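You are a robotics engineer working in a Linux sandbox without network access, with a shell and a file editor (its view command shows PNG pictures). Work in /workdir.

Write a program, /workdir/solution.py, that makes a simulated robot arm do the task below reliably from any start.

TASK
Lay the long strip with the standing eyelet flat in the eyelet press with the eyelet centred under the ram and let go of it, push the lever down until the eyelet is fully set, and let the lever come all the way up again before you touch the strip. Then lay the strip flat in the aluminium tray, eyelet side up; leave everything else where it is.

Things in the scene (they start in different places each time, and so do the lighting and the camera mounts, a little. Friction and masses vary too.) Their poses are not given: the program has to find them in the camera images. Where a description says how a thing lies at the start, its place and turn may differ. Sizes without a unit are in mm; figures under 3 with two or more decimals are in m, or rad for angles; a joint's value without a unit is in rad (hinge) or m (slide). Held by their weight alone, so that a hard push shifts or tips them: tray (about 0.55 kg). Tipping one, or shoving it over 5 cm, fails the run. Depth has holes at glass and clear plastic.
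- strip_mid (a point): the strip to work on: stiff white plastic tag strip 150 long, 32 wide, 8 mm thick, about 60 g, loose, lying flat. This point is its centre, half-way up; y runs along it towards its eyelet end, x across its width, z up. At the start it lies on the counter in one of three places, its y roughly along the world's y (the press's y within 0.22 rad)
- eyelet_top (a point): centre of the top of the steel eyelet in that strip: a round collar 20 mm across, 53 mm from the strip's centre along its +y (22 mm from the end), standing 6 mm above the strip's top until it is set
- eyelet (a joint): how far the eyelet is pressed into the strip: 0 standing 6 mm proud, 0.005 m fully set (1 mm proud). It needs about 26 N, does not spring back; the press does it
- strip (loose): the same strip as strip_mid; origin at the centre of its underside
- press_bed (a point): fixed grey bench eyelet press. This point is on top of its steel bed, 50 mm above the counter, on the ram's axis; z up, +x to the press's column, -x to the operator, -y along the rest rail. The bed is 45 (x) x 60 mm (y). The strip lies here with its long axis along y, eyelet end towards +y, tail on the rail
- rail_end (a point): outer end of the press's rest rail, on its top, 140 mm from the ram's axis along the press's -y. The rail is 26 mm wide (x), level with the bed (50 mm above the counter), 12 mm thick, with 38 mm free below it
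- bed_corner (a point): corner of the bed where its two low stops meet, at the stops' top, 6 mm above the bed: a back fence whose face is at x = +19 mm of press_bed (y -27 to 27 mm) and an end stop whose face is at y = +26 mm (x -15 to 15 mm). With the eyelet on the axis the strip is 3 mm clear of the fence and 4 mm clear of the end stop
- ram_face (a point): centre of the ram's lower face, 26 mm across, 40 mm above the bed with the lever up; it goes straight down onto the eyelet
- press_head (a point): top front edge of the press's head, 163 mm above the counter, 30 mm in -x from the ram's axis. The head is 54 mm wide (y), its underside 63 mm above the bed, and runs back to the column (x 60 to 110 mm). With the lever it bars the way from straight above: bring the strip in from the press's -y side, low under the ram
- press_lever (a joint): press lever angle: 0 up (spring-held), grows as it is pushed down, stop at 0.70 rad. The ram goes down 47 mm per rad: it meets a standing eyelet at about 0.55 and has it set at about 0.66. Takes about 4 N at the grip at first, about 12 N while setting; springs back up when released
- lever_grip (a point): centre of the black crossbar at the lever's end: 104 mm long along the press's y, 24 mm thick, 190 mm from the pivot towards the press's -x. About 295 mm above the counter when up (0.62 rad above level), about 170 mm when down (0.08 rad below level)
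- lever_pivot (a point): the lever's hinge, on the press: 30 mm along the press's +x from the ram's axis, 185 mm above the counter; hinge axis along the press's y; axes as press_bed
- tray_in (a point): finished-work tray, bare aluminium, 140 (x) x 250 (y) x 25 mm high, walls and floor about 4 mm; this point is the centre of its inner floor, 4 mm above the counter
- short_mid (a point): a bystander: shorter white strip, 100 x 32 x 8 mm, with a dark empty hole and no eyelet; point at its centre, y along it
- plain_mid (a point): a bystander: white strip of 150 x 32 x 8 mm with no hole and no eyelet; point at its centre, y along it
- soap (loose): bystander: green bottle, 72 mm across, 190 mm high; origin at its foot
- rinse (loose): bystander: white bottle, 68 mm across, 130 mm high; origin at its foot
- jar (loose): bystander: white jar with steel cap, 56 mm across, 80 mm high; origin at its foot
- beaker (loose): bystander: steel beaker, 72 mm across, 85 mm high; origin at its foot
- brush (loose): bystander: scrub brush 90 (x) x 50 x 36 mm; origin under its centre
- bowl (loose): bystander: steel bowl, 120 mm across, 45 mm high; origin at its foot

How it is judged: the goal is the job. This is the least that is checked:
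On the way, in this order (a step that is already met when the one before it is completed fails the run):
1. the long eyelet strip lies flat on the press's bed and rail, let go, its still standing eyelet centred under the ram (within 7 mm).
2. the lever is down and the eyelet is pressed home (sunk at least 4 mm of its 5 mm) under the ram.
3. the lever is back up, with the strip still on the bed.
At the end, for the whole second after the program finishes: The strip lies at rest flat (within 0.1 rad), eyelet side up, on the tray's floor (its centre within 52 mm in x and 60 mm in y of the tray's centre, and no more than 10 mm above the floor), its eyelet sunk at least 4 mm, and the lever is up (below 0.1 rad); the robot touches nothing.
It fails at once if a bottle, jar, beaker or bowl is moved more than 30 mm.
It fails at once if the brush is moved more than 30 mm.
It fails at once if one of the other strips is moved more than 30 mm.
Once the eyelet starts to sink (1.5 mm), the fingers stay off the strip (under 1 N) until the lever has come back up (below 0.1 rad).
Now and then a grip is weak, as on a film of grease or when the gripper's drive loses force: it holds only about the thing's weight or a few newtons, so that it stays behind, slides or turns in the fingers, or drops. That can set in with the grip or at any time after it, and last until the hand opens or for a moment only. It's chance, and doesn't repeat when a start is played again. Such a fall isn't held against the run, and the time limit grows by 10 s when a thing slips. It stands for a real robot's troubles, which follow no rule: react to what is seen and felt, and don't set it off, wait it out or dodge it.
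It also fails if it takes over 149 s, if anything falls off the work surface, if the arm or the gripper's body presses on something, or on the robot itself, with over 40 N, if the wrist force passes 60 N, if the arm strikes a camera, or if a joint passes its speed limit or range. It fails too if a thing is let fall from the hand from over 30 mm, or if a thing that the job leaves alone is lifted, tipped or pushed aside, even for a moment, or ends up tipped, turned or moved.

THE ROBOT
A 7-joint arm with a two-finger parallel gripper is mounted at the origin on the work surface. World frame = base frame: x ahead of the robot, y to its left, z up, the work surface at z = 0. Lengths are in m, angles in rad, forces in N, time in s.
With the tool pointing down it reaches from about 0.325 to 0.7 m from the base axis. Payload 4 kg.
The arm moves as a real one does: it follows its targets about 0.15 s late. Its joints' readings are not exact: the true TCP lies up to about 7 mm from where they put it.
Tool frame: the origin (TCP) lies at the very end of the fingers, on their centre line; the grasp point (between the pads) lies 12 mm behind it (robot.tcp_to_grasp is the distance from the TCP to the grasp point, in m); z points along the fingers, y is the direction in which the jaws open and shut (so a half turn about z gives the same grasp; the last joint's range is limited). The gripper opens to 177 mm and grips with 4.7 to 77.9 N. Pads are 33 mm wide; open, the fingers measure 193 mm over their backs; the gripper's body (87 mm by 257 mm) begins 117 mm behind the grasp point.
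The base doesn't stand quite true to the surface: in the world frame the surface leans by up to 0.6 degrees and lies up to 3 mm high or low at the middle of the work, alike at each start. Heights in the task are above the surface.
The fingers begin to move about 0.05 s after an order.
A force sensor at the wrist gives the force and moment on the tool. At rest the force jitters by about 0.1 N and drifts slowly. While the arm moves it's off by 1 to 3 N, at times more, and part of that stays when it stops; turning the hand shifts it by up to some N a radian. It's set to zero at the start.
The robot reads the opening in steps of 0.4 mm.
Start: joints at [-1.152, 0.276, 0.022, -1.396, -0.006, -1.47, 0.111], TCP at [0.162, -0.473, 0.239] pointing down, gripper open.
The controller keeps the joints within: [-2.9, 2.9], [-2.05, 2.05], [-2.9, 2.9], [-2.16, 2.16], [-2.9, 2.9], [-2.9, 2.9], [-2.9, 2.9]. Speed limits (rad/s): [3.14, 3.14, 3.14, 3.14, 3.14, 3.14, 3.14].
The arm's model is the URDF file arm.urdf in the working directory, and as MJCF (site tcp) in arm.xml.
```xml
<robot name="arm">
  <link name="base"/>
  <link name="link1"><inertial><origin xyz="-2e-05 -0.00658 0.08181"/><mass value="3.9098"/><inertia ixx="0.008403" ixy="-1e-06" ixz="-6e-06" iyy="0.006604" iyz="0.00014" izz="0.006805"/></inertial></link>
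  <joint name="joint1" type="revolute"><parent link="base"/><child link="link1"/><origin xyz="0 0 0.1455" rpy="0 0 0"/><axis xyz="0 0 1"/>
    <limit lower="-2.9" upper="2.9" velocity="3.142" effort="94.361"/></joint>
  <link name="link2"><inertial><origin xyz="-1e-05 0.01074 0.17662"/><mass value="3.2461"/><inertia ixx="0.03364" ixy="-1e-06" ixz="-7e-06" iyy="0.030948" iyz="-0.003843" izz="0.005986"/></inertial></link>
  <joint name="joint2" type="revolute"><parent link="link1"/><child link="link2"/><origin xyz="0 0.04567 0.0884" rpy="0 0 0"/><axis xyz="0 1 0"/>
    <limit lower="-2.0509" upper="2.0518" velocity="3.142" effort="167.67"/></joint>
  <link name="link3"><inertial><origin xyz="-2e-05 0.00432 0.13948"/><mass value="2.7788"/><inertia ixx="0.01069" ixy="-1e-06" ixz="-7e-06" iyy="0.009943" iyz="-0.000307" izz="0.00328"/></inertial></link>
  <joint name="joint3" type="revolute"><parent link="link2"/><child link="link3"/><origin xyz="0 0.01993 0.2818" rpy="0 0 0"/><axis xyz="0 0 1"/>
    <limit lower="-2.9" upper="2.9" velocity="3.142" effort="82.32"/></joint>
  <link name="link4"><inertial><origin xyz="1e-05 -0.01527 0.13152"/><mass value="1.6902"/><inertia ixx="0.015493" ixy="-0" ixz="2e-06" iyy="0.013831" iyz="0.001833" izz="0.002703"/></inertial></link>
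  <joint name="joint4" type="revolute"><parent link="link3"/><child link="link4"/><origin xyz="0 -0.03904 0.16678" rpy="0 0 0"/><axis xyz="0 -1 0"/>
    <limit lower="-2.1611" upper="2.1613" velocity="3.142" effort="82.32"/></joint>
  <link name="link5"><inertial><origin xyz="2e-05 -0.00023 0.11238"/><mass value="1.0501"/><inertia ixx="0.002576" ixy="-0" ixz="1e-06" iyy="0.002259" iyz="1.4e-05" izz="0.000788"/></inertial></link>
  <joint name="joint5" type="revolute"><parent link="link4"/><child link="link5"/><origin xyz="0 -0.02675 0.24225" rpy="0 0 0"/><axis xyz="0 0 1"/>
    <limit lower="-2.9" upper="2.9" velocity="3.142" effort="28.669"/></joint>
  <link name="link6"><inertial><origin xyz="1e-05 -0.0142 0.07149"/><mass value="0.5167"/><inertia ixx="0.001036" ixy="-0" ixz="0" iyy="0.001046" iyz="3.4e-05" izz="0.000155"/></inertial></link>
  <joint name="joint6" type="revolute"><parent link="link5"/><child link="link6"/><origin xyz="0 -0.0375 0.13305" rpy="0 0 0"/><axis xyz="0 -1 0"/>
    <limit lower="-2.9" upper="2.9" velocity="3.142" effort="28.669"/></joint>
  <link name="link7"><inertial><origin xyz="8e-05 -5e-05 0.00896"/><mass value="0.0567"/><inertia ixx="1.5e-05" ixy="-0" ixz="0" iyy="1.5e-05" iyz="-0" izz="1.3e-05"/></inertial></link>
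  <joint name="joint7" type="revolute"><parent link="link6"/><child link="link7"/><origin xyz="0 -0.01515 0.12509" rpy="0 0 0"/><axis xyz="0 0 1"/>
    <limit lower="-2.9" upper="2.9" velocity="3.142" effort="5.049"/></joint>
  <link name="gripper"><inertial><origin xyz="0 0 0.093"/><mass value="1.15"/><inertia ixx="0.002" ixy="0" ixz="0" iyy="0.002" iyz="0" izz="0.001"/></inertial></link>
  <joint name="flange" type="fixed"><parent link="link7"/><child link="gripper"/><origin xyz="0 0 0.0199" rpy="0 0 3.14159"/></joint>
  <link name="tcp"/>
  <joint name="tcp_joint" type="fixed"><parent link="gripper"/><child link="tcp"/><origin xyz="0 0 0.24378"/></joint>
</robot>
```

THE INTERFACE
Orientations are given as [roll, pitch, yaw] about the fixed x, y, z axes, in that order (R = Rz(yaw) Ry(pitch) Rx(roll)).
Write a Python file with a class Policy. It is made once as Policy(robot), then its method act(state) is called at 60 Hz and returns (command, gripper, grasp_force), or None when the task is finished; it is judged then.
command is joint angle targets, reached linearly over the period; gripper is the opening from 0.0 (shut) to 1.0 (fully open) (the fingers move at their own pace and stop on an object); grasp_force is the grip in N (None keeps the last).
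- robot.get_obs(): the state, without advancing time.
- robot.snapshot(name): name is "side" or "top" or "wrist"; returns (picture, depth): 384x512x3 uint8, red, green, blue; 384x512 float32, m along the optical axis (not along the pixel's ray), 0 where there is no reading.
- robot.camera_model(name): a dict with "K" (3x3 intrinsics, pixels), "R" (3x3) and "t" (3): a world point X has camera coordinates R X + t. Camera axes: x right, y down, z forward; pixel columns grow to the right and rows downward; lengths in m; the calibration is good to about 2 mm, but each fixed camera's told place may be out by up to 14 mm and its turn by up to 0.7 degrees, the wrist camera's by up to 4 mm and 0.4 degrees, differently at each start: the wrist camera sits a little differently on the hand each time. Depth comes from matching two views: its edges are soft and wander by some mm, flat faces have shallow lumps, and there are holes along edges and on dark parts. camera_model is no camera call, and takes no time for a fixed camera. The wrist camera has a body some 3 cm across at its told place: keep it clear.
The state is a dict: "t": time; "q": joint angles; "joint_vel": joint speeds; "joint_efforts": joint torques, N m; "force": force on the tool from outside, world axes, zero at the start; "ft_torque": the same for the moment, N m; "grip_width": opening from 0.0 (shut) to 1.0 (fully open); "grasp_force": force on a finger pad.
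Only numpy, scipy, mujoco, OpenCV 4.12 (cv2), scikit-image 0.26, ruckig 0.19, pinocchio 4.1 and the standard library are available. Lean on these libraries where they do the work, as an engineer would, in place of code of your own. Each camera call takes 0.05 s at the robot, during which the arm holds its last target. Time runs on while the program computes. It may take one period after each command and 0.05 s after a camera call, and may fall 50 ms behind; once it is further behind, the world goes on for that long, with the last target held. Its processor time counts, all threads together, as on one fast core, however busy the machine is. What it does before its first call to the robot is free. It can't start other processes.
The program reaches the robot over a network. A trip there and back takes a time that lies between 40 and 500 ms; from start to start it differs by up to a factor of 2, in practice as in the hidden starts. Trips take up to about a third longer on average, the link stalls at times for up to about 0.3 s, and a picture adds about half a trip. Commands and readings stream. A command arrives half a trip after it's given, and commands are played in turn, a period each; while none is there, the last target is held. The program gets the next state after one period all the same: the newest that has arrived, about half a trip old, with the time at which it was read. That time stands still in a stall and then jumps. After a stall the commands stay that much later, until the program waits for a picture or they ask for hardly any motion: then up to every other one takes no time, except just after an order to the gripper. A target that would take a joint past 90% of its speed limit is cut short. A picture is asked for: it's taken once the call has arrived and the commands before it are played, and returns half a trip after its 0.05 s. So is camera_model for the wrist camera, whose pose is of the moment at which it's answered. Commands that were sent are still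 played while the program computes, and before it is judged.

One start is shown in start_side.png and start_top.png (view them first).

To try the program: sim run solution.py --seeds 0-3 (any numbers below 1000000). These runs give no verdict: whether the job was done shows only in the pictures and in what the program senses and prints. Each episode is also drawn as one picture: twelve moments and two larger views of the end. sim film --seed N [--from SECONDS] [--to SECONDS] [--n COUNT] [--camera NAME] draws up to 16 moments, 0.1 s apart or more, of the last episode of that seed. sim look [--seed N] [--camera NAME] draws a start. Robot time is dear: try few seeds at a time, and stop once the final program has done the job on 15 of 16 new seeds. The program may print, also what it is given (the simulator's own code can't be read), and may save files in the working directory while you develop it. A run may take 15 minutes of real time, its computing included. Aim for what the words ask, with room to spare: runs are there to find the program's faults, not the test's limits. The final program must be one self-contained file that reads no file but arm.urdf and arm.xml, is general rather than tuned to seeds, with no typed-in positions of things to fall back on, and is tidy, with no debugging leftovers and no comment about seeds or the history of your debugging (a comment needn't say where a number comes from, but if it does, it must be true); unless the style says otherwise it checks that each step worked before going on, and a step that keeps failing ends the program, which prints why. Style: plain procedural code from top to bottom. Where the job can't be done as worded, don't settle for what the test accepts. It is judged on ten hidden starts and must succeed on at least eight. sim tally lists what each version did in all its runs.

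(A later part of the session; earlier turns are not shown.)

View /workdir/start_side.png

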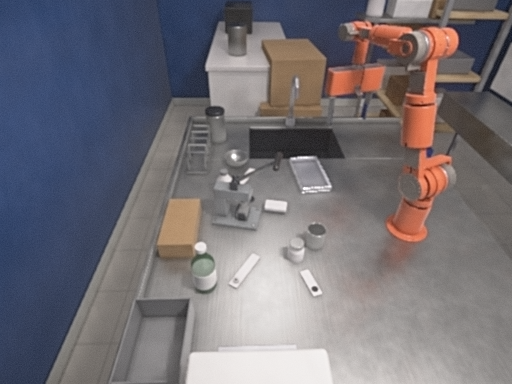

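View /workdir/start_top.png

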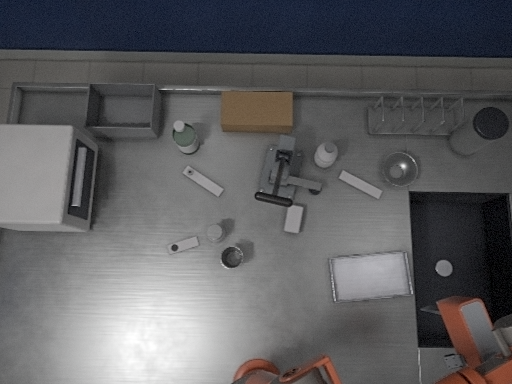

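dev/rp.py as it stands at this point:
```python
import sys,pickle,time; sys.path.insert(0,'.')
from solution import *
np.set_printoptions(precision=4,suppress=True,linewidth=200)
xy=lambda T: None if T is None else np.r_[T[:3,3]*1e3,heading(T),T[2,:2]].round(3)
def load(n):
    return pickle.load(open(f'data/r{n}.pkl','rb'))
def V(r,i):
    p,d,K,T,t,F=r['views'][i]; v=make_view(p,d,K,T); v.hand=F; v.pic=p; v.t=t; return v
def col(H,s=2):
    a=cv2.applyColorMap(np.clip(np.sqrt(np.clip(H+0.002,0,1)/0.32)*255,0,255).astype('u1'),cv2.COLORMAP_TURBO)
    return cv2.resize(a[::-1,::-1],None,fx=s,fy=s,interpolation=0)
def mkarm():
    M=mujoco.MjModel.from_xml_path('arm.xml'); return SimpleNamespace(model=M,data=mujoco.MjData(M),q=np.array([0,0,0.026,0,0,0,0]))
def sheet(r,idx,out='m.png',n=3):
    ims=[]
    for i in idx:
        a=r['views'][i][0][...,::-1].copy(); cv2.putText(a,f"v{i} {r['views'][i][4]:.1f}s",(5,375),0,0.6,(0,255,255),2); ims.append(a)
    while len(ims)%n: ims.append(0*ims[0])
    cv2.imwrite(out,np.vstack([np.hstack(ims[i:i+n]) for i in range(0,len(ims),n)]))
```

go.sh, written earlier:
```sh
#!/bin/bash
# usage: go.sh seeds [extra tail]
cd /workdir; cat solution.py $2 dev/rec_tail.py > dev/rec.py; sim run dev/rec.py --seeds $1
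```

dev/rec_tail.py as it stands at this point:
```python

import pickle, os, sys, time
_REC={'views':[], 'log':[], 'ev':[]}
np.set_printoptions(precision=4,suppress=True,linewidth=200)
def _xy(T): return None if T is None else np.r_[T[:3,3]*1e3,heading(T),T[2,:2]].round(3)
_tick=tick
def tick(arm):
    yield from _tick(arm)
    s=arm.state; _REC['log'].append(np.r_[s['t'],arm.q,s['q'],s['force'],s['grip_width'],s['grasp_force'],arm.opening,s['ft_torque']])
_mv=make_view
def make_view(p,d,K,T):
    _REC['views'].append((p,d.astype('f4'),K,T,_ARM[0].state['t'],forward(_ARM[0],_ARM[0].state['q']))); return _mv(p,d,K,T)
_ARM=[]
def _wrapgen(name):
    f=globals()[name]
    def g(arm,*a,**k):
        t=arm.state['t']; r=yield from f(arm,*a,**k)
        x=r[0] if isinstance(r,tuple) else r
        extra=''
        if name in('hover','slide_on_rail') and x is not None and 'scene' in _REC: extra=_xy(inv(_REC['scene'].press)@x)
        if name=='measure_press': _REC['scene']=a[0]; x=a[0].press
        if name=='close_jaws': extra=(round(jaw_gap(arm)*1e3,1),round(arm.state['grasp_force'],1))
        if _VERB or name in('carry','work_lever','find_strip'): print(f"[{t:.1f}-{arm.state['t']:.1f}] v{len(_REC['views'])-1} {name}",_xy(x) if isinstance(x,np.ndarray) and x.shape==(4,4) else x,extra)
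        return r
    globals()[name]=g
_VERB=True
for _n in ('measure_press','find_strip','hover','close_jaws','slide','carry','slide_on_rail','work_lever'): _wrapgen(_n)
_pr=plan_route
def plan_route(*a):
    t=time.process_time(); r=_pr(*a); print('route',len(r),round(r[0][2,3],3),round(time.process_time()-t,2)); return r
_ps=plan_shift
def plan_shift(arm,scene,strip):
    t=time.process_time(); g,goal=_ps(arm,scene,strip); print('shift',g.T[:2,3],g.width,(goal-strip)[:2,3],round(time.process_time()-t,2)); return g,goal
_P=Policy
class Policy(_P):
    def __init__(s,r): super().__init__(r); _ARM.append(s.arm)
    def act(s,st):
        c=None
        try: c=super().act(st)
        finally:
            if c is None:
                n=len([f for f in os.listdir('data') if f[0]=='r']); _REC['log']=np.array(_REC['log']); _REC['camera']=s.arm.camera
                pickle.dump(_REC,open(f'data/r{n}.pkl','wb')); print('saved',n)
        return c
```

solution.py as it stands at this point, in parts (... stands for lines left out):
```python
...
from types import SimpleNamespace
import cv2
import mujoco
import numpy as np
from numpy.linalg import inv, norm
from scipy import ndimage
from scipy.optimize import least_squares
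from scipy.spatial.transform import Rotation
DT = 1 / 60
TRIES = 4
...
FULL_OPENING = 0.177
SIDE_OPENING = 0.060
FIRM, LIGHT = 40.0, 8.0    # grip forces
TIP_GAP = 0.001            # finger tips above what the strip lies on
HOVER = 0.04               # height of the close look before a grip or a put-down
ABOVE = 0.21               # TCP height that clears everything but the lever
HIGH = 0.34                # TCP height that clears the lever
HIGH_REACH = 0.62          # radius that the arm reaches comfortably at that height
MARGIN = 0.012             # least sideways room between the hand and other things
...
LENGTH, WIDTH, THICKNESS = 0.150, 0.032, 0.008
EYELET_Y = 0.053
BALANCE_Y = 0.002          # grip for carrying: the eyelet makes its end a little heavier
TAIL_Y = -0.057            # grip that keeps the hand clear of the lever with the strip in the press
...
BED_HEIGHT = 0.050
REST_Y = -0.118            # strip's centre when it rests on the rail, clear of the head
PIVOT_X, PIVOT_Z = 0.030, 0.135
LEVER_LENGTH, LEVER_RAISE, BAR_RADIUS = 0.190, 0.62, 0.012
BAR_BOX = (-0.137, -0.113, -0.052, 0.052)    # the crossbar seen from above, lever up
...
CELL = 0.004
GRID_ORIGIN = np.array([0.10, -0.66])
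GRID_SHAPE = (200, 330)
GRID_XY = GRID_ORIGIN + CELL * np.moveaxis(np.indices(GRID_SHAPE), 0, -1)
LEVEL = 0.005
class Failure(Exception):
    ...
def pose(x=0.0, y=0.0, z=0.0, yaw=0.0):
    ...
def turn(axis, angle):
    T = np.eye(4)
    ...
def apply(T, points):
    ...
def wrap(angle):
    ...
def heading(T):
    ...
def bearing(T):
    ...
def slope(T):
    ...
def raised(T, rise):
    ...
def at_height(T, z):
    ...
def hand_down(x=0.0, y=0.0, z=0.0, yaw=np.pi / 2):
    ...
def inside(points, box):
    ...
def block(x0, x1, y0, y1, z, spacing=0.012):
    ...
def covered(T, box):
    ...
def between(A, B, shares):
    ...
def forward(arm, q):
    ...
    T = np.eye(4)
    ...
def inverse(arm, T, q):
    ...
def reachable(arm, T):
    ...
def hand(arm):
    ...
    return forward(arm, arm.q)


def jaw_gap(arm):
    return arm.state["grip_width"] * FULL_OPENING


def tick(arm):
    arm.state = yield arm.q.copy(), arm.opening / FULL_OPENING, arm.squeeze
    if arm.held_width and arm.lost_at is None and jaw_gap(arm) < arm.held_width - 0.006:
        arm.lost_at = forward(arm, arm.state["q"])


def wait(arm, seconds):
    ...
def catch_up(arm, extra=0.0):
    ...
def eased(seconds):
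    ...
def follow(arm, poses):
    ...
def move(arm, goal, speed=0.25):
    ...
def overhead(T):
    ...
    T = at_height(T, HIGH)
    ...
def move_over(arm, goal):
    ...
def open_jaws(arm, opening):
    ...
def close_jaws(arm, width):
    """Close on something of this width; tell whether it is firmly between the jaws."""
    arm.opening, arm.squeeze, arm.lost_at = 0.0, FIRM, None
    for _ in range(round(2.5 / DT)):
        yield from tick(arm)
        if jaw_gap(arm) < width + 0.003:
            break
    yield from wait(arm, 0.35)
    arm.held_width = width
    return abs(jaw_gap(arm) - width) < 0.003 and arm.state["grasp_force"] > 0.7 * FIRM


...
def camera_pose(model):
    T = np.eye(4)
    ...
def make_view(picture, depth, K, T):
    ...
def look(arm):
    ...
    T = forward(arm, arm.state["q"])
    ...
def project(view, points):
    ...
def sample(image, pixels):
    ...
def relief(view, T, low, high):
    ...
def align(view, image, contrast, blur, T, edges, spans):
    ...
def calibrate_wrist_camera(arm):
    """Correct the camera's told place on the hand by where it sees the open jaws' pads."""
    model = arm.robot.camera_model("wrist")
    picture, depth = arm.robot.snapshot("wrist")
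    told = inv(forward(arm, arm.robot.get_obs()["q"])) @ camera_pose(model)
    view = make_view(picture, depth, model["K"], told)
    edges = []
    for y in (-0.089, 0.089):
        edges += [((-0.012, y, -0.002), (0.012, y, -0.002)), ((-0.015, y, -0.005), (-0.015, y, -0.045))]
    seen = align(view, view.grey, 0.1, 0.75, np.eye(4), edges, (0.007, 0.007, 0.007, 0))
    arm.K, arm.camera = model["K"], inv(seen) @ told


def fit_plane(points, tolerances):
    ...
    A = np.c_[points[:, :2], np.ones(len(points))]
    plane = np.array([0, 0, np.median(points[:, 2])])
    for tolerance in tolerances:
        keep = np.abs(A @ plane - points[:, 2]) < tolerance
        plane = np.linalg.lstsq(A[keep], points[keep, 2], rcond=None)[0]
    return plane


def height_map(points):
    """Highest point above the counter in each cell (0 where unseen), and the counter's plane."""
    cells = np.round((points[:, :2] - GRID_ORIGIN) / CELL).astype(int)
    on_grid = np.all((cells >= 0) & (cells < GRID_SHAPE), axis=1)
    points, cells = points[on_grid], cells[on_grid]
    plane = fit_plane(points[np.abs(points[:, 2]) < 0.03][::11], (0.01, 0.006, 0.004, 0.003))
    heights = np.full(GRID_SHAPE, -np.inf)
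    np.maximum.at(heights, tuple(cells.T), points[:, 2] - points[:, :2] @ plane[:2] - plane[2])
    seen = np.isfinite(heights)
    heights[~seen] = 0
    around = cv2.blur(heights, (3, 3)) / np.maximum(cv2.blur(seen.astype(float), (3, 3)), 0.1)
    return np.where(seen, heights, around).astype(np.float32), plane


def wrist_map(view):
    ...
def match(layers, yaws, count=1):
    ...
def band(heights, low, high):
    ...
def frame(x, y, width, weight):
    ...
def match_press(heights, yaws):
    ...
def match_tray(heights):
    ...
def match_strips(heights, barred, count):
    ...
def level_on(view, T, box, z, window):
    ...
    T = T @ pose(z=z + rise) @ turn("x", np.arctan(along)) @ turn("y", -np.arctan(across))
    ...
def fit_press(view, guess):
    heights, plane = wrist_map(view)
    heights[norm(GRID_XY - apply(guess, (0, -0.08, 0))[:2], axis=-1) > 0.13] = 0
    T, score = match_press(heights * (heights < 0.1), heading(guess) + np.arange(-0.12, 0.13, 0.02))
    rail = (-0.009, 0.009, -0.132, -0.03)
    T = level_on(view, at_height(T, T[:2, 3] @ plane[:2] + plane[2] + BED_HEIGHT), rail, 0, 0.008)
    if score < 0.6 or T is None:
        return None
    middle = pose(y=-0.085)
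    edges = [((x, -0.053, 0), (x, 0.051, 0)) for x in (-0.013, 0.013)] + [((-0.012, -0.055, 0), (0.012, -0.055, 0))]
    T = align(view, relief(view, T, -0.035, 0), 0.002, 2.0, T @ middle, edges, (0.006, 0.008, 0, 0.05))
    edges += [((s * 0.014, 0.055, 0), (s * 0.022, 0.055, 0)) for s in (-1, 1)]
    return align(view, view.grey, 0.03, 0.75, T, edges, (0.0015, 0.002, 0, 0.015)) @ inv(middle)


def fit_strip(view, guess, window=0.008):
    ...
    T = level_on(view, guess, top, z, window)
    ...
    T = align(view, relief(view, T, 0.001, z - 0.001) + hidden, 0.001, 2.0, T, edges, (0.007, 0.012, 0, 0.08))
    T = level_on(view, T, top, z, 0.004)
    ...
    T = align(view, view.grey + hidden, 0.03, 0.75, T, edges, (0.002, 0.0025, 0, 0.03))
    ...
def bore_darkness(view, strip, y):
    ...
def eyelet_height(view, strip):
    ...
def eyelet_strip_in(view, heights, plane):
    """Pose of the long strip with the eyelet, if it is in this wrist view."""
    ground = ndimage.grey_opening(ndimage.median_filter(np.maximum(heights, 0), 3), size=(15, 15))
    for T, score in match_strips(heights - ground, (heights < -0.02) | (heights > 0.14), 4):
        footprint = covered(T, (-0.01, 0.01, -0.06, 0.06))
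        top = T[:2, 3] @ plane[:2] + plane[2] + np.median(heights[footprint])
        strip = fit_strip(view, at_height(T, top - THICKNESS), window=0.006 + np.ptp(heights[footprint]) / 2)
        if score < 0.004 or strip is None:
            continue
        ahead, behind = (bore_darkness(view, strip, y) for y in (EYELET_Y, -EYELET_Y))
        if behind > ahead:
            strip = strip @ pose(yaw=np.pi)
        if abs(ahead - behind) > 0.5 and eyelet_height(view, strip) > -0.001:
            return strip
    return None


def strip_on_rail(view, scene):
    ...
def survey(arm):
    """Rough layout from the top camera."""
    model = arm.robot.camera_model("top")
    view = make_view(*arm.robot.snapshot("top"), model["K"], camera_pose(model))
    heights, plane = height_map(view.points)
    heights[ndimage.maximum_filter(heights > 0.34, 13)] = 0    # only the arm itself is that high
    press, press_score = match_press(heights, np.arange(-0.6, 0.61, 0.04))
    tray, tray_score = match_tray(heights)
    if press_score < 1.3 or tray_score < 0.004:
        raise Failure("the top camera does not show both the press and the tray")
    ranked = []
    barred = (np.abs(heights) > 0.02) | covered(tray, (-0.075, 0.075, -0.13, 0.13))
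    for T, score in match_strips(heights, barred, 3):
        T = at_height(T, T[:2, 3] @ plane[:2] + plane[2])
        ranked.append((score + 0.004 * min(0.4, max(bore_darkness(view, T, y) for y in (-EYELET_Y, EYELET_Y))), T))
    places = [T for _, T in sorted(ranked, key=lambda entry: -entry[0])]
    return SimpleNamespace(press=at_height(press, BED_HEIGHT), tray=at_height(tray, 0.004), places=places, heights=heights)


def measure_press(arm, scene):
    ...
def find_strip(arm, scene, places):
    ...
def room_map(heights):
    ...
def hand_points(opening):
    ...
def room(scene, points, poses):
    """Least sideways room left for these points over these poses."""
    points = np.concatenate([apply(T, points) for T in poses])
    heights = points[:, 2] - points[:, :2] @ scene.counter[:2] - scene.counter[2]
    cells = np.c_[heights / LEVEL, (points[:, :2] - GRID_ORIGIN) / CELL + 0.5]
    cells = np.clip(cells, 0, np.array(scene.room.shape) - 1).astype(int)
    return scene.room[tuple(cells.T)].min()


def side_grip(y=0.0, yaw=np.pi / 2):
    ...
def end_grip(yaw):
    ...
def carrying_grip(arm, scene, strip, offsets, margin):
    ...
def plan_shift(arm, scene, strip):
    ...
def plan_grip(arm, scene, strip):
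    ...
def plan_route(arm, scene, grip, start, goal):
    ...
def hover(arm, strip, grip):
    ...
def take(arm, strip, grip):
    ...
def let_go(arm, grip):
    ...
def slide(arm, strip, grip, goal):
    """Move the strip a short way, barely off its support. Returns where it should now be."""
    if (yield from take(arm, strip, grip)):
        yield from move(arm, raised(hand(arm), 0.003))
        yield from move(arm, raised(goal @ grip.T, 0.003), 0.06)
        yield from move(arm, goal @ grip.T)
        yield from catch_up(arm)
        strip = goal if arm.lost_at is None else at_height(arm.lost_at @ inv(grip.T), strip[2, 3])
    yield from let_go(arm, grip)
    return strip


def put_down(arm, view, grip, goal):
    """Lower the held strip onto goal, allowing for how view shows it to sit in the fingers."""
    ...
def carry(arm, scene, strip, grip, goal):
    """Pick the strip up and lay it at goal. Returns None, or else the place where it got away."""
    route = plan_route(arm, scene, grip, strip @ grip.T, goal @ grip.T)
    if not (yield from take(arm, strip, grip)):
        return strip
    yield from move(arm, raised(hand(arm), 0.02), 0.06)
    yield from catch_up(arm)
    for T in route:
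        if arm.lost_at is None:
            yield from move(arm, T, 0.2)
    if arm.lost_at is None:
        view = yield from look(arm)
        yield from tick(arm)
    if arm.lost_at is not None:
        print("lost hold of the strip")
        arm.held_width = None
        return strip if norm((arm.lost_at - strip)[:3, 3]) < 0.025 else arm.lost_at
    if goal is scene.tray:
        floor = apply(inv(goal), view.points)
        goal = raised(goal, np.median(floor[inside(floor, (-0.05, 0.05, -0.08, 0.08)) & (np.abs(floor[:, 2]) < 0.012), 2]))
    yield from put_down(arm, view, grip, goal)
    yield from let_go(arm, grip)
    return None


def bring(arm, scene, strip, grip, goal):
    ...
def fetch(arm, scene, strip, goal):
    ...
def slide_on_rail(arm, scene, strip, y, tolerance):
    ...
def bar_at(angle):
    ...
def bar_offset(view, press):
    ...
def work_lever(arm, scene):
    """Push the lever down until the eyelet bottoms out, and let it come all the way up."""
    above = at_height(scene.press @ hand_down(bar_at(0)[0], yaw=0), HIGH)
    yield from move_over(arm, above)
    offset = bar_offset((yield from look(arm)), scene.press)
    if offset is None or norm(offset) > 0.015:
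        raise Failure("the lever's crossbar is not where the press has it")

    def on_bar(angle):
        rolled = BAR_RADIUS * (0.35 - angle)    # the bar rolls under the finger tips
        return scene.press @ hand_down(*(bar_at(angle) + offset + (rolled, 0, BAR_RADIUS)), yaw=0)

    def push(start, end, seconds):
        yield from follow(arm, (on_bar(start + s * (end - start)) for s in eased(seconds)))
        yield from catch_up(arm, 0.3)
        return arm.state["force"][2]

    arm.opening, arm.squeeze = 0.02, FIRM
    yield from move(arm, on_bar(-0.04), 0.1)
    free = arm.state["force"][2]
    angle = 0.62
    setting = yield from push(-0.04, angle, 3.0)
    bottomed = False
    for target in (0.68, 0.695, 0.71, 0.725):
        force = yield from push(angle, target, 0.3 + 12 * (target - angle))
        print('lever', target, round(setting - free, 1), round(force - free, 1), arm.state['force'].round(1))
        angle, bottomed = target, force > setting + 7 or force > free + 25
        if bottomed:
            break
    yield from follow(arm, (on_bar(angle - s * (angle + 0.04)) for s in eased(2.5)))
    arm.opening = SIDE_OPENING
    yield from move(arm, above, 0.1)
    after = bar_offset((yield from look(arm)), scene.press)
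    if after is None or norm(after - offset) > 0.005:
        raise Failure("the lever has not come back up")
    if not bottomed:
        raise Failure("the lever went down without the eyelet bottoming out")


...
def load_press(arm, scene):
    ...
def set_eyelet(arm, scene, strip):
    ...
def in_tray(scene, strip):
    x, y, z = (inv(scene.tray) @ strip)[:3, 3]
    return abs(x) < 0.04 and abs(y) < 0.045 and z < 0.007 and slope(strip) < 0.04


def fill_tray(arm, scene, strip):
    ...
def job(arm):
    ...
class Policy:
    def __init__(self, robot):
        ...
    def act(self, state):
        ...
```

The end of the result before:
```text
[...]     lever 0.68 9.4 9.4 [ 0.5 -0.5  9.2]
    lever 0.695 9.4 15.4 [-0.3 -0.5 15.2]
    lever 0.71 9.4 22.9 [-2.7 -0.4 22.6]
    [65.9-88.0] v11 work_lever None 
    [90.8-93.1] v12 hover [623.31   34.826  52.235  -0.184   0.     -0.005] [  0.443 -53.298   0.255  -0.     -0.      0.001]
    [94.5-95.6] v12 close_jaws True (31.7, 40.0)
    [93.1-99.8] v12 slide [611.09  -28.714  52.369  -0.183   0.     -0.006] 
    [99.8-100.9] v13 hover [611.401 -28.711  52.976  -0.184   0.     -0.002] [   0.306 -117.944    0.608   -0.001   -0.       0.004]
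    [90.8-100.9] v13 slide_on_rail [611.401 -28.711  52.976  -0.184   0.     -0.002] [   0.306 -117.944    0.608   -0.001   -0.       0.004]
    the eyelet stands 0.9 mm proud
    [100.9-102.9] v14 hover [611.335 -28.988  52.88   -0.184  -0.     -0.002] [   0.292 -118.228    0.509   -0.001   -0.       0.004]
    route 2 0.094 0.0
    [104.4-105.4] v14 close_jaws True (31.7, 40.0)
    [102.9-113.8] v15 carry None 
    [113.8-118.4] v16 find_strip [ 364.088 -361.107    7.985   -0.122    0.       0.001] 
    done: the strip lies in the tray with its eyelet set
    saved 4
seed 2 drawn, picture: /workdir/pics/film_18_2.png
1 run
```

```bash
cd /workdir; python - <<'E'
s=open('solution.py').read()
def rep(a,b):
    global s
    assert s.count(a)==1,(s.count(a),a)
    s=s.replace(a,b)
rep("((-0.012, y, -0.002), (0.012, y, -0.002))","((-0.012, y, -0.003), (0.012, y, -0.003))")
rep("for target in (0.68, 0.695, 0.71, 0.725):","for target in (0.69, 0.705, 0.72, 0.735):")
rep("            yield from move(arm, T, 0.2)\n","            yield from move(arm, T)\n")
open('solution.py','w').write(s)
s=open('dev/rec_tail.py').read()
rep("            if c is None:\n","            if c is None:\n                _REC['end']=s.arm.robot.snapshot('top')[0]\n")
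rep("_VERB=True","_VERB=False")
rep("if _VERB or name in('carry','work_lever','find_strip')","if _VERB or name in('carry','work_lever','find_strip','slide_on_rail') or (name=='hover' and x is None)")
open('dev/rec_tail.py','w').write(s)
E
cat > dev/diff.py <<'E'
import sys; sys.path.insert(0,'dev')
from rp import *
ims=[]
for n in map(int,sys.argv[1:]):
    r=load(n); a=r['views'][1][0].mean(2); b=r['end'].mean(2)
    f=lambda g: np.clip(128+260*(np.log(g+10)-cv2.GaussianBlur(np.log(g+10),(0,0),12)),0,255)
    a,b=f(a),f(b); im=np.dstack([b,b,a]).astype('u1')[60:330,80:460]
    im=cv2.resize(im,None,fx=1.7,fy=1.7,interpolation=cv2.INTER_CUBIC); cv2.putText(im,f'r{n}',(5,20),0,0.7,(0,255,255),2); ims.append(im)
    L=r['log']; g=L[:,19]; held=(L[:,20]==0)&(L[:,18]*177>25)&(np.abs(np.gradient(L[:,18]))<1e-4)
    lab,k=ndimage.label(L[:,20]==0)
    print(n,[(round(L[lab==i,0][0]),np.round([L[(lab==i),19][-5],L[lab==i,18][-5]*177],1).tolist(), round(np.min(L[(lab==i)&(np.maximum.accumulate(g*(lab==i))>3),19],initial=99),1)) for i in range(1,k+1)])
while len(ims)%2: ims.append(0*ims[0])
cv2.imwrite('m.png',np.vstack([np.hstack(ims[i:i+2]) for i in range(0,len(ims),2)]))
E
for s in 0 1 3 4; do dev/go.sh $s; done; python dev/diff.py 5 6 7 8
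```

View /workdir/m.png

```text
seed 0: ran (95.02 s, 1.52 s of it while the program computed)
  peaks (forces smoothed over 0.04 s; joint_speed as a share of its limit): {'wrist_N': 17.87, 'joint_speed': 0.57}
  printed:
    [6.6-11.5] v3 find_strip [ 569.734 -199.961    4.537   -0.497    0.      -0.008] 
    route 2 0.094 0.0
    [16.2-26.1] v5 carry None 
    [26.1-36.4] v7 slide_on_rail [599.625  77.283  53.679  -0.218   0.     -0.004] [  0.511 -53.251   0.632  -0.007  -0.      0.002]
    lever 0.69 9.2 11.9 [-1.3 -0.7 11.6]
    lever 0.705 9.2 18.4 [-1.9 -0.4 18.1]
    [36.4-56.4] v9 work_lever None 
    [59.0-69.6] v11 slide_on_rail [585.631  14.528  53.804  -0.212   0.     -0.004] [  -0.072 -117.543    0.332   -0.002   -0.       0.003]
    the eyelet stands 0.9 mm proud
    route 2 0.095 0.0
    lost hold of the strip
    [71.5-75.5] v12 carry [585.683  13.791  53.886  -0.214   0.     -0.003] 
    route 2 0.095 0.0
    [77.2-87.8] v14 carry None 
    [87.8-92.1] v15 find_strip [ 342.602 -247.641    9.014    0.037    0.      -0.001] 
    done: the strip lies in the tray with its eyelet set
    saved 5
seed 0 drawn, picture: /workdir/pics/film_19_0.png
1 run
seed 1: ran (96.67 s, 1.71 s of it while the program computed)
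  peaks (forces smoothed over 0.04 s; joint_speed as a share of its limit): {'wrist_N': 21.0, 'joint_speed': 0.56}
  printed:
    [6.9-12.5] v3 find_strip [520.083 348.889   5.31    0.061  -0.     -0.002] 
    route 4 0.2 0.04
    poor grip: 32 mm, 17 N
    [17.0-33.1] v5 carry None 
    [33.1-43.4] v7 slide_on_rail [561.82   69.063  54.518   0.201   0.     -0.005] [ -0.093 -53.614   0.564   0.002   0.      0.001]
    lever 0.69 9.3 12.8 [-0.7  3.6 12.9]
    lever 0.705 9.3 20.9 [-2.8  3.2 21. ]
    [43.4-63.5] v9 work_lever None 
    [66.1-77.0] v11 slide_on_rail [574.483   6.087  54.643   0.193   0.     -0.002] [  -0.147 -117.849    0.312   -0.007   -0.       0.004]
    the eyelet stands 1.0 mm proud
    route 2 0.096 0.0
    [79.1-89.4] v13 carry None 
    [89.4-94.0] v14 find_strip [ 485.205 -215.065   10.166   -0.042   -0.      -0.003] 
    done: the strip lies in the tray with its eyelet set
    saved 6
seed 1 drawn, picture: /workdir/pics/film_20_1.png
1 run
seed 3: ran (108.56 s, 2.08 s of it while the program computed)
  peaks (forces smoothed over 0.04 s; joint_speed as a share of its limit): {'wrist_N': 17.35, 'joint_speed': 0.56}
  printed:
    [6.4-11.6] v3 find_strip [462.202 188.297   4.1    -0.397  -0.     -0.003] 
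    shift [0. 0.] 0.15 [-0.0344  0.0831] 0.06
    [23.7-29.1] v5 find_strip [426.86  268.912   4.048  -0.399  -0.     -0.005] 
    route 3 0.199 0.04
    [33.4-45.9] v7 carry None 
    [45.9-55.4] v9 slide_on_rail [663.725  24.049  53.505   0.033  -0.     -0.006] [  0.195 -53.808   0.76   -0.      0.      0.   ]
    lever 0.69 9.4 11.7 [-0.1  0.2 10.9]
    lever 0.705 9.4 18.0 [-0.6  0.2 17.3]
    [55.4-75.2] v11 work_lever None 
    poor grip: 32 mm, 27 N
    [77.8-89.6] v13 slide_on_rail [665.66  -40.149  53.737   0.03    0.     -0.003] [  -0.015 -118.035    0.574   -0.003    0.       0.003]
    the eyelet stands 1.0 mm proud
    route 2 0.095 0.0
    [91.4-101.6] v15 carry None 
    [101.6-106.0] v16 find_strip [ 523.229 -371.159    8.873   -0.082   -0.      -0.   ] 
    done: the strip lies in the tray with its eyelet set
    saved 7
seed 3 drawn, picture: /workdir/pics/film_21_3.png
1 run
seed 4: ran (88.82 s, 1.7 s of it while the program computed)
  peaks (forces smoothed over 0.04 s; joint_speed as a share of its limit): {'wrist_N': 21.26, 'joint_speed': 0.56}
  printed:
    [5.9-11.4] v3 find_strip [559.987 387.428   2.117  -0.115  -0.     -0.001] 
    route 4 0.199 0.03
    [15.5-28.9] v5 carry None 
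    [28.9-38.5] v7 slide_on_rail [595.636 -43.178  53.174  -0.191  -0.     -0.007] [ -0.232 -53.047   1.02   -0.003  -0.     -0.   ]
    lever 0.69 9.4 14.3 [ 0.7 -0.6 13.9]
    lever 0.705 9.4 21.5 [-0.7 -0.6 21.1]
    [38.5-58.2] v9 work_lever None 
    [60.9-70.8] v11 slide_on_rail [ 583.857 -106.639   53.333   -0.191   -0.      -0.004] [   0.053 -117.591    0.724   -0.003   -0.       0.003]
    the eyelet stands 0.9 mm proud
    route 2 0.094 0.0
    [72.6-82.1] v13 carry None 
    [82.1-86.4] v14 find_strip [ 415.327 -300.227    7.558   -0.082   -0.      -0.003] 
    done: the strip lies in the tray with its eyelet set
    saved 8
seed 4 drawn, picture: /workdir/pics/film_22_4.png
1 run
5 [(18, [40.0, 31.7], np.float64(40.0)), (30, [40.0, 31.7], np.float64(39.9)), (63, [40.0, 31.7], np.float64(40.0)), (73, [0.0, 0.4], np.float64(0.0)), (79, [40.0, 31.7], np.float64(40.0))]
6 [(19, [17.7, 31.7], np.float64(17.3)), (21, [40.0, 31.3], np.float64(40.0)), (37, [40.0, 31.3], np.float64(40.0)), (70, [40.0, 31.3], np.float64(39.9)), (81, [40.0, 31.3], np.float64(40.0))]
7 [(18, [20.0, 149.6], np.float64(20.0)), (35, [40.0, 31.7], np.float64(40.0)), (49, [40.0, 31.7], np.float64(40.0)), (81, [27.9, 31.7], np.float64(27.3)), (83, [40.0, 31.7], np.float64(40.0)), (93, [40.0, 31.7], np.float64(40.0))]
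8 [(17, [40.0, 31.7], np.float64(40.0)), (32, [39.9, 31.7], np.float64(39.5)), (65, [39.9, 31.7], np.float64(3.9)), (74, [40.0, 31.7], np.float64(40.0))]
```

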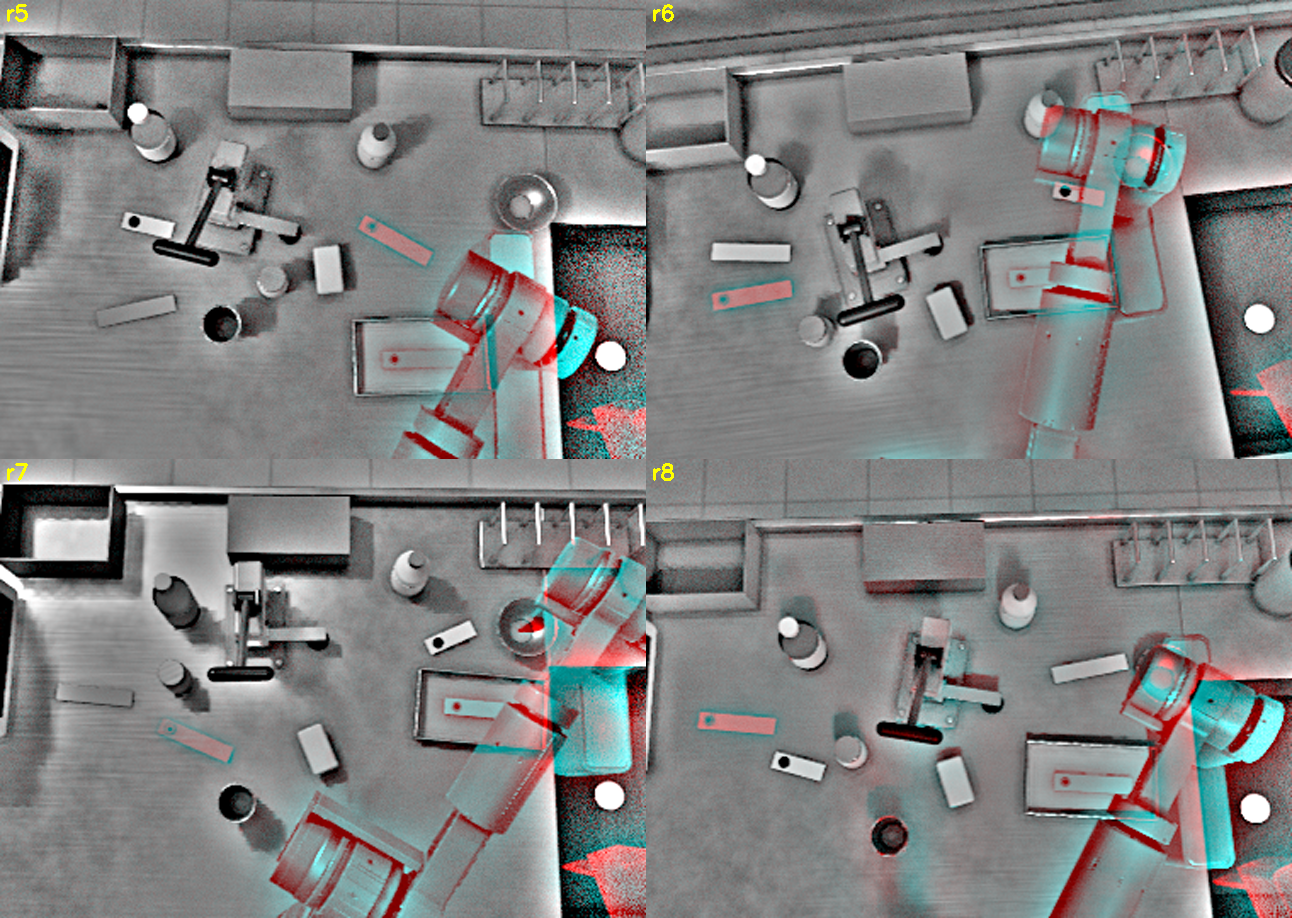

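```bash
cd /workdir; python - <<'E'
import sys; sys.path.insert(0,'dev')
from rp import *
arm=mkarm()
for n,a,b,k in ((5,73,75.6,5),(7,18,22.5,12),(8,64.8,68.5,6)):
  r=load(n); L=r['log']; P=r['scene'].press; print(n)
  for l in L[((L[:,0]>a)&(L[:,0]<b))][::k]:
    print(round(l[0],2),((inv(P)@forward(arm,l[8:15]))[:3,3]*1e3).round(1),(l[15:18]@P[:3,:3]).round(1),round(l[18]*177,1),round(l[19],1))
E
```

```text
5
73.04 [   0.3 -116.3   13.6] [-0.3 -2.5 -0.5] 59.8 0.0
73.11 [   0.2 -116.3   11.5] [-0.7 -2.2 -0.1] 59.8 0.0
73.21 [   0.1 -116.2    8. ] [-1.  -2.3 -0.1] 59.8 0.0
73.29 [   0.1 -116.3    5.3] [-0.7 -2.2 -0.4] 59.8 0.0
73.37 [   0.1 -116.3    3.5] [-0.8 -2.7 -0.7] 59.8 0.0
73.44 [   0.1 -116.3    2.3] [-0.9 -2.8 -0.6] 59.8 0.0
73.53 [   0.1 -116.3    1.8] [-0.7 -2.7 -0.5] 59.8 0.0
73.61 [   0.2 -116.3    1.6] [-0.8 -2.6 -0.4] 59.1 0.0
73.71 [   0.2 -116.3    1.5] [-0.7 -2.7 -0.1] 44.5 0.0
73.78 [   0.3 -116.3    1.5] [ 1.5 -2.6 -0.4] 32.1 2.0
73.86 [   0.3 -116.2    1.5] [-0.8 -2.3 -0.6] 31.7 40.0
73.93 [   0.3 -116.2    1.5] [-0.8 -2.4 -0.3] 31.7 40.0
74.0 [   0.3 -116.2    1.5] [-0.8 -2.3 -0.6] 31.7 40.0
74.12 [   0.3 -116.2    1.5] [-0.8 -2.3 -0.3] 31.7 40.0
74.21 [   0.3 -116.2    1.5] [-0.9 -2.5 -0.3] 31.7 40.0
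74.29 [   0.3 -116.2    1.5] [-0.9 -2.3 -0.2] 31.7 40.0
74.37 [   0.3 -116.2    1.5] [-1.  -2.5 -0.5] 31.7 40.0
74.38 [   0.3 -116.2    1.5] [-0.9 -2.6 -0.3] 31.7 40.0
74.38 [   0.3 -116.2    1.5] [-0.9 -2.6 -0.3] 31.7 40.0
74.59 [   0.3 -116.2    1.5] [-0.8 -2.4 -0.2] 31.7 40.0
74.68 [   0.3 -116.3    1.5] [-0.9 -2.5  0.5] 31.7 9.6
74.77 [   0.3 -116.3    1.5] [-0.9 -2.4  0.3] 31.7 7.2
74.83 [   0.3 -116.3    1.5] [-0.9 -2.4  0.1] 31.7 7.1
74.93 [   0.3 -116.3    1.5] [-0.8 -2.4  0.2] 31.7 7.1
75.01 [   0.3 -116.3    1.5] [-1.1 -2.3  0.4] 31.7 7.1
75.11 [  -2.2 -117.2    1.8] [-1.4 -2.  -1.8] 31.7 7.1
75.18 [  -2.9 -117.5    4.4] [-0.6 -2.5 -1.7] 31.7 7.1
75.28 [  -1.6 -117.3   11.1] [-0.8 -1.6 -0.3] 9.6 0.0
75.38 [  -0.4 -117.    16.2] [-0.6 -2.2  0. ] 1.1 0.0
75.44 [  -0.1 -117.    18.6] [-0.7 -2.1 -0.2] 0.4 0.0
75.52 [   0.  -116.9   20. ] [-0.8 -2.3 -0.5] 0.4 0.0
7
18.02 [-194.   119.7  -34.5] [-0.3 -0.9 -0.5] 177.0 0.0
18.22 [-194.2  119.7  -41.1] [ 0.5 -1.2 -0.5] 177.0 0.0
18.37 [-194.2  119.7  -45.1] [-0.1 -0.5 -0.7] 177.0 0.0
18.62 [-194.1  119.8  -46.7] [ 0.1 -0.7 -0.8] 175.6 0.0
18.78 [-194.1  119.8  -46.8] [ 0.1 -0.1 -0.8] 149.2 32.3
19.02 [-194.1  119.8  -46.8] [ 0.1 -0.6 -0.5] 149.2 40.0
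19.21 [-194.1  119.8  -46.8] [ 0.2 -0.7 -0.4] 149.6 21.7
19.4 [-194.1  119.8  -46.8] [ 0.  -0.9 -0.3] 149.6 20.0
19.61 [-194.1  119.8  -46.8] [-0.2 -0.8  0.1] 149.6 20.0
19.82 [-194.1  119.8  -46.8] [-0.1 -0.7 -0.1] 149.6 20.0
20.02 [-194.6  119.6  -46.7] [ 0.3 -0.3 -0.5] 149.6 20.0
20.22 [-195.7  119.6  -45.6] [-0.4 -0.6 -1.9] 149.6 20.0
20.4 [-195.7  122.2  -44.4] [-0.6 -0.6 -2. ] 149.6 20.0
20.62 [-199.   131.4  -43.9] [ 0.1 -0.7 -1.7] 149.6 20.0
20.79 [-203.5  142.7  -43.7] [-0.  -1.4 -2.4] 149.6 20.0
21.02 [-211.   162.1  -43. ] [-0.6 -0.2 -2. ] 149.6 20.0
21.22 [-217.1  178.8  -41.9] [-0.2 -0.2 -1.5] 149.6 20.0
21.42 [-223.1  192.1  -42.3] [-0.2 -0.4 -1.6] 149.6 20.0
21.62 [-226.1  198.9  -43. ] [-0.4 -0.5 -1.6] 149.6 20.0
21.78 [-227.   200.9  -43.2] [-0.1 -0.3 -1.5] 149.6 20.0
21.98 [-227.5  201.3  -44. ] [-0.1 -0.6 -1.5] 149.6 20.0
22.17 [-227.1  201.8  -45.2] [-0.1 -0.8 -2. ] 149.6 20.0
22.39 [-226.6  202.2  -45.6] [-0.3 -0.4 -1.6] 149.6 20.0
8
64.81 [  -0.5 -110.4    2.4] [ 1.4  0.9 -0.6] 59.8 0.0
64.88 [  -0.5 -110.3    1.9] [ 1.5  1.  -0.4] 59.8 0.0
65.01 [  -0.4 -110.3    1.7] [ 1.5  0.8 -0.5] 55.6 0.0
65.11 [  -0.4 -110.3    1.7] [ 1.4  0.7 -0.7] 38.5 0.0
65.18 [  -0.3 -110.3    1.6] [ 1.5  0.8 -0.5] 31.7 39.9
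65.25 [  -0.3 -110.3    1.6] [ 1.4  0.7 -0.3] 31.7 39.9
65.41 [  -0.3 -110.3    1.6] [ 1.3  0.7 -0.2] 31.7 39.9
65.47 [  -0.3 -110.3    1.7] [ 1.4  0.7 -0.5] 31.7 39.9
65.58 [  -0.3 -110.3    1.6] [ 1.5  0.8 -0.3] 31.7 39.9
65.68 [  -0.3 -110.3    1.6] [ 1.5  0.8 -0.4] 31.7 39.9
65.79 [  -0.3 -110.3    1.6] [ 1.5  0.6 -0.3] 31.7 39.9
65.91 [  -0.3 -110.3    1.6] [ 1.5  0.9 -0.5] 31.7 39.9
66.01 [  -0.3 -110.3    1.6] [ 1.3  1.  -0.6] 31.7 39.9
66.11 [  -0.3 -110.3    1.6] [ 1.7  0.8 -0.4] 31.7 39.9
66.19 [  -0.4 -110.4    1.6] [ 1.6  0.7 -0.8] 31.7 39.9
66.25 [  -0.4 -110.4    1.6] [ 1.7  0.8 -0.6] 31.7 39.9
66.41 [  -1.6 -110.5    1.8] [ 1.2  1.2 -0.7] 31.7 39.9
66.5 [  -1.6 -110.7    2.1] [ 1.4  1.1 -1.5] 31.7 39.9
66.58 [  -1.4 -111.1    2.3] [ 1.3  0.9 -1.3] 31.7 39.9
66.69 [  -1.  -112.9    2.9] [ 1.3  2.  -1.1] 31.7 39.9
66.8 [  -0.6 -118.9    3.6] [ 0.6  1.2 -1.5] 31.7 39.9
66.91 [  -0.4 -126.4    4. ] [ 1.7  0.3 -1.4] 31.7 39.9
66.98 [  -0.4 -132.3    4.1] [ 1.5  0.2 -1.2] 31.7 39.9
67.09 [  -0.2 -141.3    4.3] [ 2.1  0.2 -0.9] 31.7 39.9
67.2 [  -0.1 -150.1    4.6] [ 1.4  0.8 -1.1] 31.7 39.9
67.3 [   0.1 -157.2    5. ] [ 1.4  1.  -1.5] 31.7 39.9
67.4 [   0.3 -163.4    5.5] [ 1.5  0.9 -1.9] 31.7 39.9
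67.48 [   0.5 -167.7    5.9] [ 1.4  1.2 -1.8] 31.7 39.9
67.6 [   0.6 -172.     6.1] [ 1.2  0.6 -0.7] 31.7 39.9
67.69 [   0.4 -173.9    5.5] [ 1.3  0.8 -1. ] 31.7 39.9
67.81 [   0.2 -174.7    4.8] [ 1.5  0.9 -1.1] 31.7 39.9
67.89 [   0.  -174.8    4.3] [ 1.4  0.9 -1.2] 31.7 39.9
67.97 [  -0.1 -174.9    3.7] [ 1.5  1.  -1.3] 31.7 39.9
68.09 [   0.2 -174.9    2.7] [ 1.2  1.  -1.4] 31.7 39.9
68.2 [   1.  -174.9    2.4] [ 1.2  0.6 -1.3] 31.7 39.9
68.3 [   0.8 -175.     1.9] [ 1.1  0.8 -0.9] 31.7 39.9
68.38 [   0.5 -175.     1.6] [ 1.4  0.4 -0.9] 31.7 39.9
```

```bash
cd /workdir; python - <<'E'
s=open('solution.py').read()
def rep(a,b):
    global s
    assert s.count(a)==1,(s.count(a),a)
    s=s.replace(a,b)
rep("(0.69, 0.705, 0.72, 0.735)","(0.705, 0.72, 0.735)")
rep('''    return abs(jaw_gap(arm) - width) < 0.003 and arm.state["grasp_force"] > 0.7 * FIRM
''','''    return abs(jaw_gap(arm) - width) < 0.003 and feels_firm(arm)
''')
rep('''def tick(arm):''','''def feels_firm(arm):
    return arm.state["grasp_force"] > 0.8 * FIRM


def tick(arm):''')
rep('''    yield from catch_up(arm)
    for T in route:
''','''    yield from catch_up(arm)
    if arm.lost_at is None and not feels_firm(arm):
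        print("the grip has weakened; setting the strip back")
        yield from move(arm, strip @ grip.T, 0.04)
        yield from let_go(arm, grip)
        return strip
    for T in route:
''')
rep('''    x, y, z = (inv(scene.tray) @ strip)[:3, 3]
    return abs(x) < 0.04 and abs(y) < 0.045 and z < 0.007 and slope(strip) < 0.04
''','''    x, y = (inv(scene.tray) @ strip)[:2, 3]
    return abs(x) < 0.035 and abs(y) < 0.04 and above_counter(scene.counter, strip[:3, 3]) < 0.009 and slope(strip) < 0.04
''')
rep('''    heights = points[:, 2] - points[:, :2] @ scene.counter[:2] - scene.counter[2]
    cells = np.c_[heights / LEVEL,''','''    cells = np.c_[above_counter(scene.counter, points) / LEVEL,''')
rep("points[:, 2] - points[:, :2] @ plane[:2] - plane[2])","above_counter(plane, points))")
rep('''def height_map(points):''','''def above_counter(plane, points):
    return points[..., 2] - points[..., :2] @ plane[:2] - plane[2]


def on_counter(plane, T, height=0.0):
    return raised(T, height - above_counter(plane, T[:3, 3]))


def height_map(points):''')
rep("at_height(T, T[:2, 3] @ plane[:2] + plane[2] + BED_HEIGHT)","on_counter(plane, T, BED_HEIGHT)")
rep('''        footprint = covered(T, (-0.01, 0.01, -0.06, 0.06))
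        top = T[:2, 3] @ plane[:2] + plane[2] + np.median(heights[footprint])
        strip = fit_strip(view, at_height(T, top - THICKNESS), window=0.006 + np.ptp(heights[footprint]) / 2)
''','''        top = heights[covered(T, (-0.01, 0.01, -0.06, 0.06))]
        strip = fit_strip(view, on_counter(plane, T, np.median(top) - THICKNESS), window=0.006 + np.ptp(top) / 2)
''')
rep("T = at_height(T, T[:2, 3] @ plane[:2] + plane[2])","T = on_counter(plane, T)")
open('solution.py','w').write(s)
E
cat > dev/mkdrop.sh <<'E'
#!/bin/bash
# mkdrop.sh "cond for carry to the press" "cond for carry to tray"   (p = hand in press frame, mm; q = hand in tray frame)
cat > /workdir/dev/drop.py <<F

_tick0=tick; _drop={'n':0,'done':set(),'phase':None}
_carry0=carry
def carry(arm,scene,strip,grip,goal):
    _drop['phase']='tray' if goal is scene.tray else 'press'; _drop['scene']=scene
    r=yield from _carry0(arm,scene,strip,grip,goal); _drop['phase']=None; return r
def tick(arm):
    ph=_drop['phase']
    if ph and ph not in _drop['done'] and arm.held_width:
        p=(inv(_drop['scene'].press)@hand(arm))[:3,3]*1e3; q=(inv(_drop['scene'].tray)@hand(arm))[:3,3]*1e3
        if ($1) if ph=='press' else ($2):
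            _drop['done'].add(ph); _drop['n']=14; print('INJECTED DROP',ph,p.round())
    o=arm.opening
    if _drop['n']>0: _drop['n']-=1; arm.opening=0.038
    yield from _tick0(arm)
    arm.opening=o
F
E
chmod +x dev/mkdrop.sh; dev/mkdrop.sh "p[2]>140 and p[1]<230" "q[1]<170"; dev/go.sh 5 dev/drop.py;  dev/mkdrop.sh "p[2]>140 and p[1]<-100 and p[0]>-8" "q[1]<125"; dev/go.sh 10 dev/drop.py
```

```text
seed 5: ran (102.9 s, 2.22 s of it while the program computed)
  peaks (forces smoothed over 0.04 s; joint_speed as a share of its limit): {'wrist_N': 16.48, 'joint_speed': 0.56}
  printed:
    [6.0-11.3] v3 find_strip [531.505 263.932   5.612  -0.063  -0.      0.   ] 
    route 4 0.2 0.04
    poor grip: 32 mm, 2 N
    INJECTED DROP press [-149.  229.  148.]
    lost hold of the strip
    [15.6-24.4] v4 carry [483.169 222.791 202.766   1.487  -0.004   0.001] 
    [24.4-28.7] v5 find_strip [523.498 246.569   5.62   -0.066  -0.      0.001] 
    route 4 0.2 0.03
    [32.8-45.6] v7 carry None 
    [45.6-54.8] v9 slide_on_rail [640.048 -41.572  54.494  -0.101   0.     -0.005] [  0.339 -53.487   0.434  -0.002   0.     -0.001]
    lever 0.705 9.5 16.5 [-2.6 -0.9 16.4]
    [54.8-72.3] v11 work_lever None 
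    [74.9-84.8] v13 slide_on_rail [ 633.567 -105.658   54.765   -0.099    0.      -0.001] [   0.175 -117.9      0.407   -0.001    0.       0.004]
    the eyelet stands 0.9 mm proud
    route 2 0.096 0.0
    INJECTED DROP tray [   0. -117.    1.]
    [86.6-96.0] v15 carry None 
    [96.0-100.5] v16 find_strip [ 463.614 -252.744   10.419   -0.125   -0.      -0.003] 
    done: the strip lies in the tray with its eyelet set
    saved 9
seed 5 drawn, picture: /workdir/pics/film_23_5.png
1 run
seed 10: ran (34.22 s, 1.62 s of it while the program computed)
  peaks (forces smoothed over 0.04 s; joint_speed as a share of its limit): {'wrist_N': 2.36, 'joint_speed': 0.44}
  printed:
    [6.7-12.5] v3 find_strip [504.497 369.083   4.446   0.111   0.      0.003] 
    route 4 0.199 0.04
    INJECTED DROP press [  -7. -119.  146.]
    lost hold of the strip
    [16.9-27.2] v5 carry [608.807 -42.528 199.259   1.417  -0.006  -0.   ] 
    stopped: the eyelet strip is not to be seen, eyelet side up, where it should be
    saved 10
seed 10 drawn, picture: /workdir/pics/film_24_10.png
1 run
```

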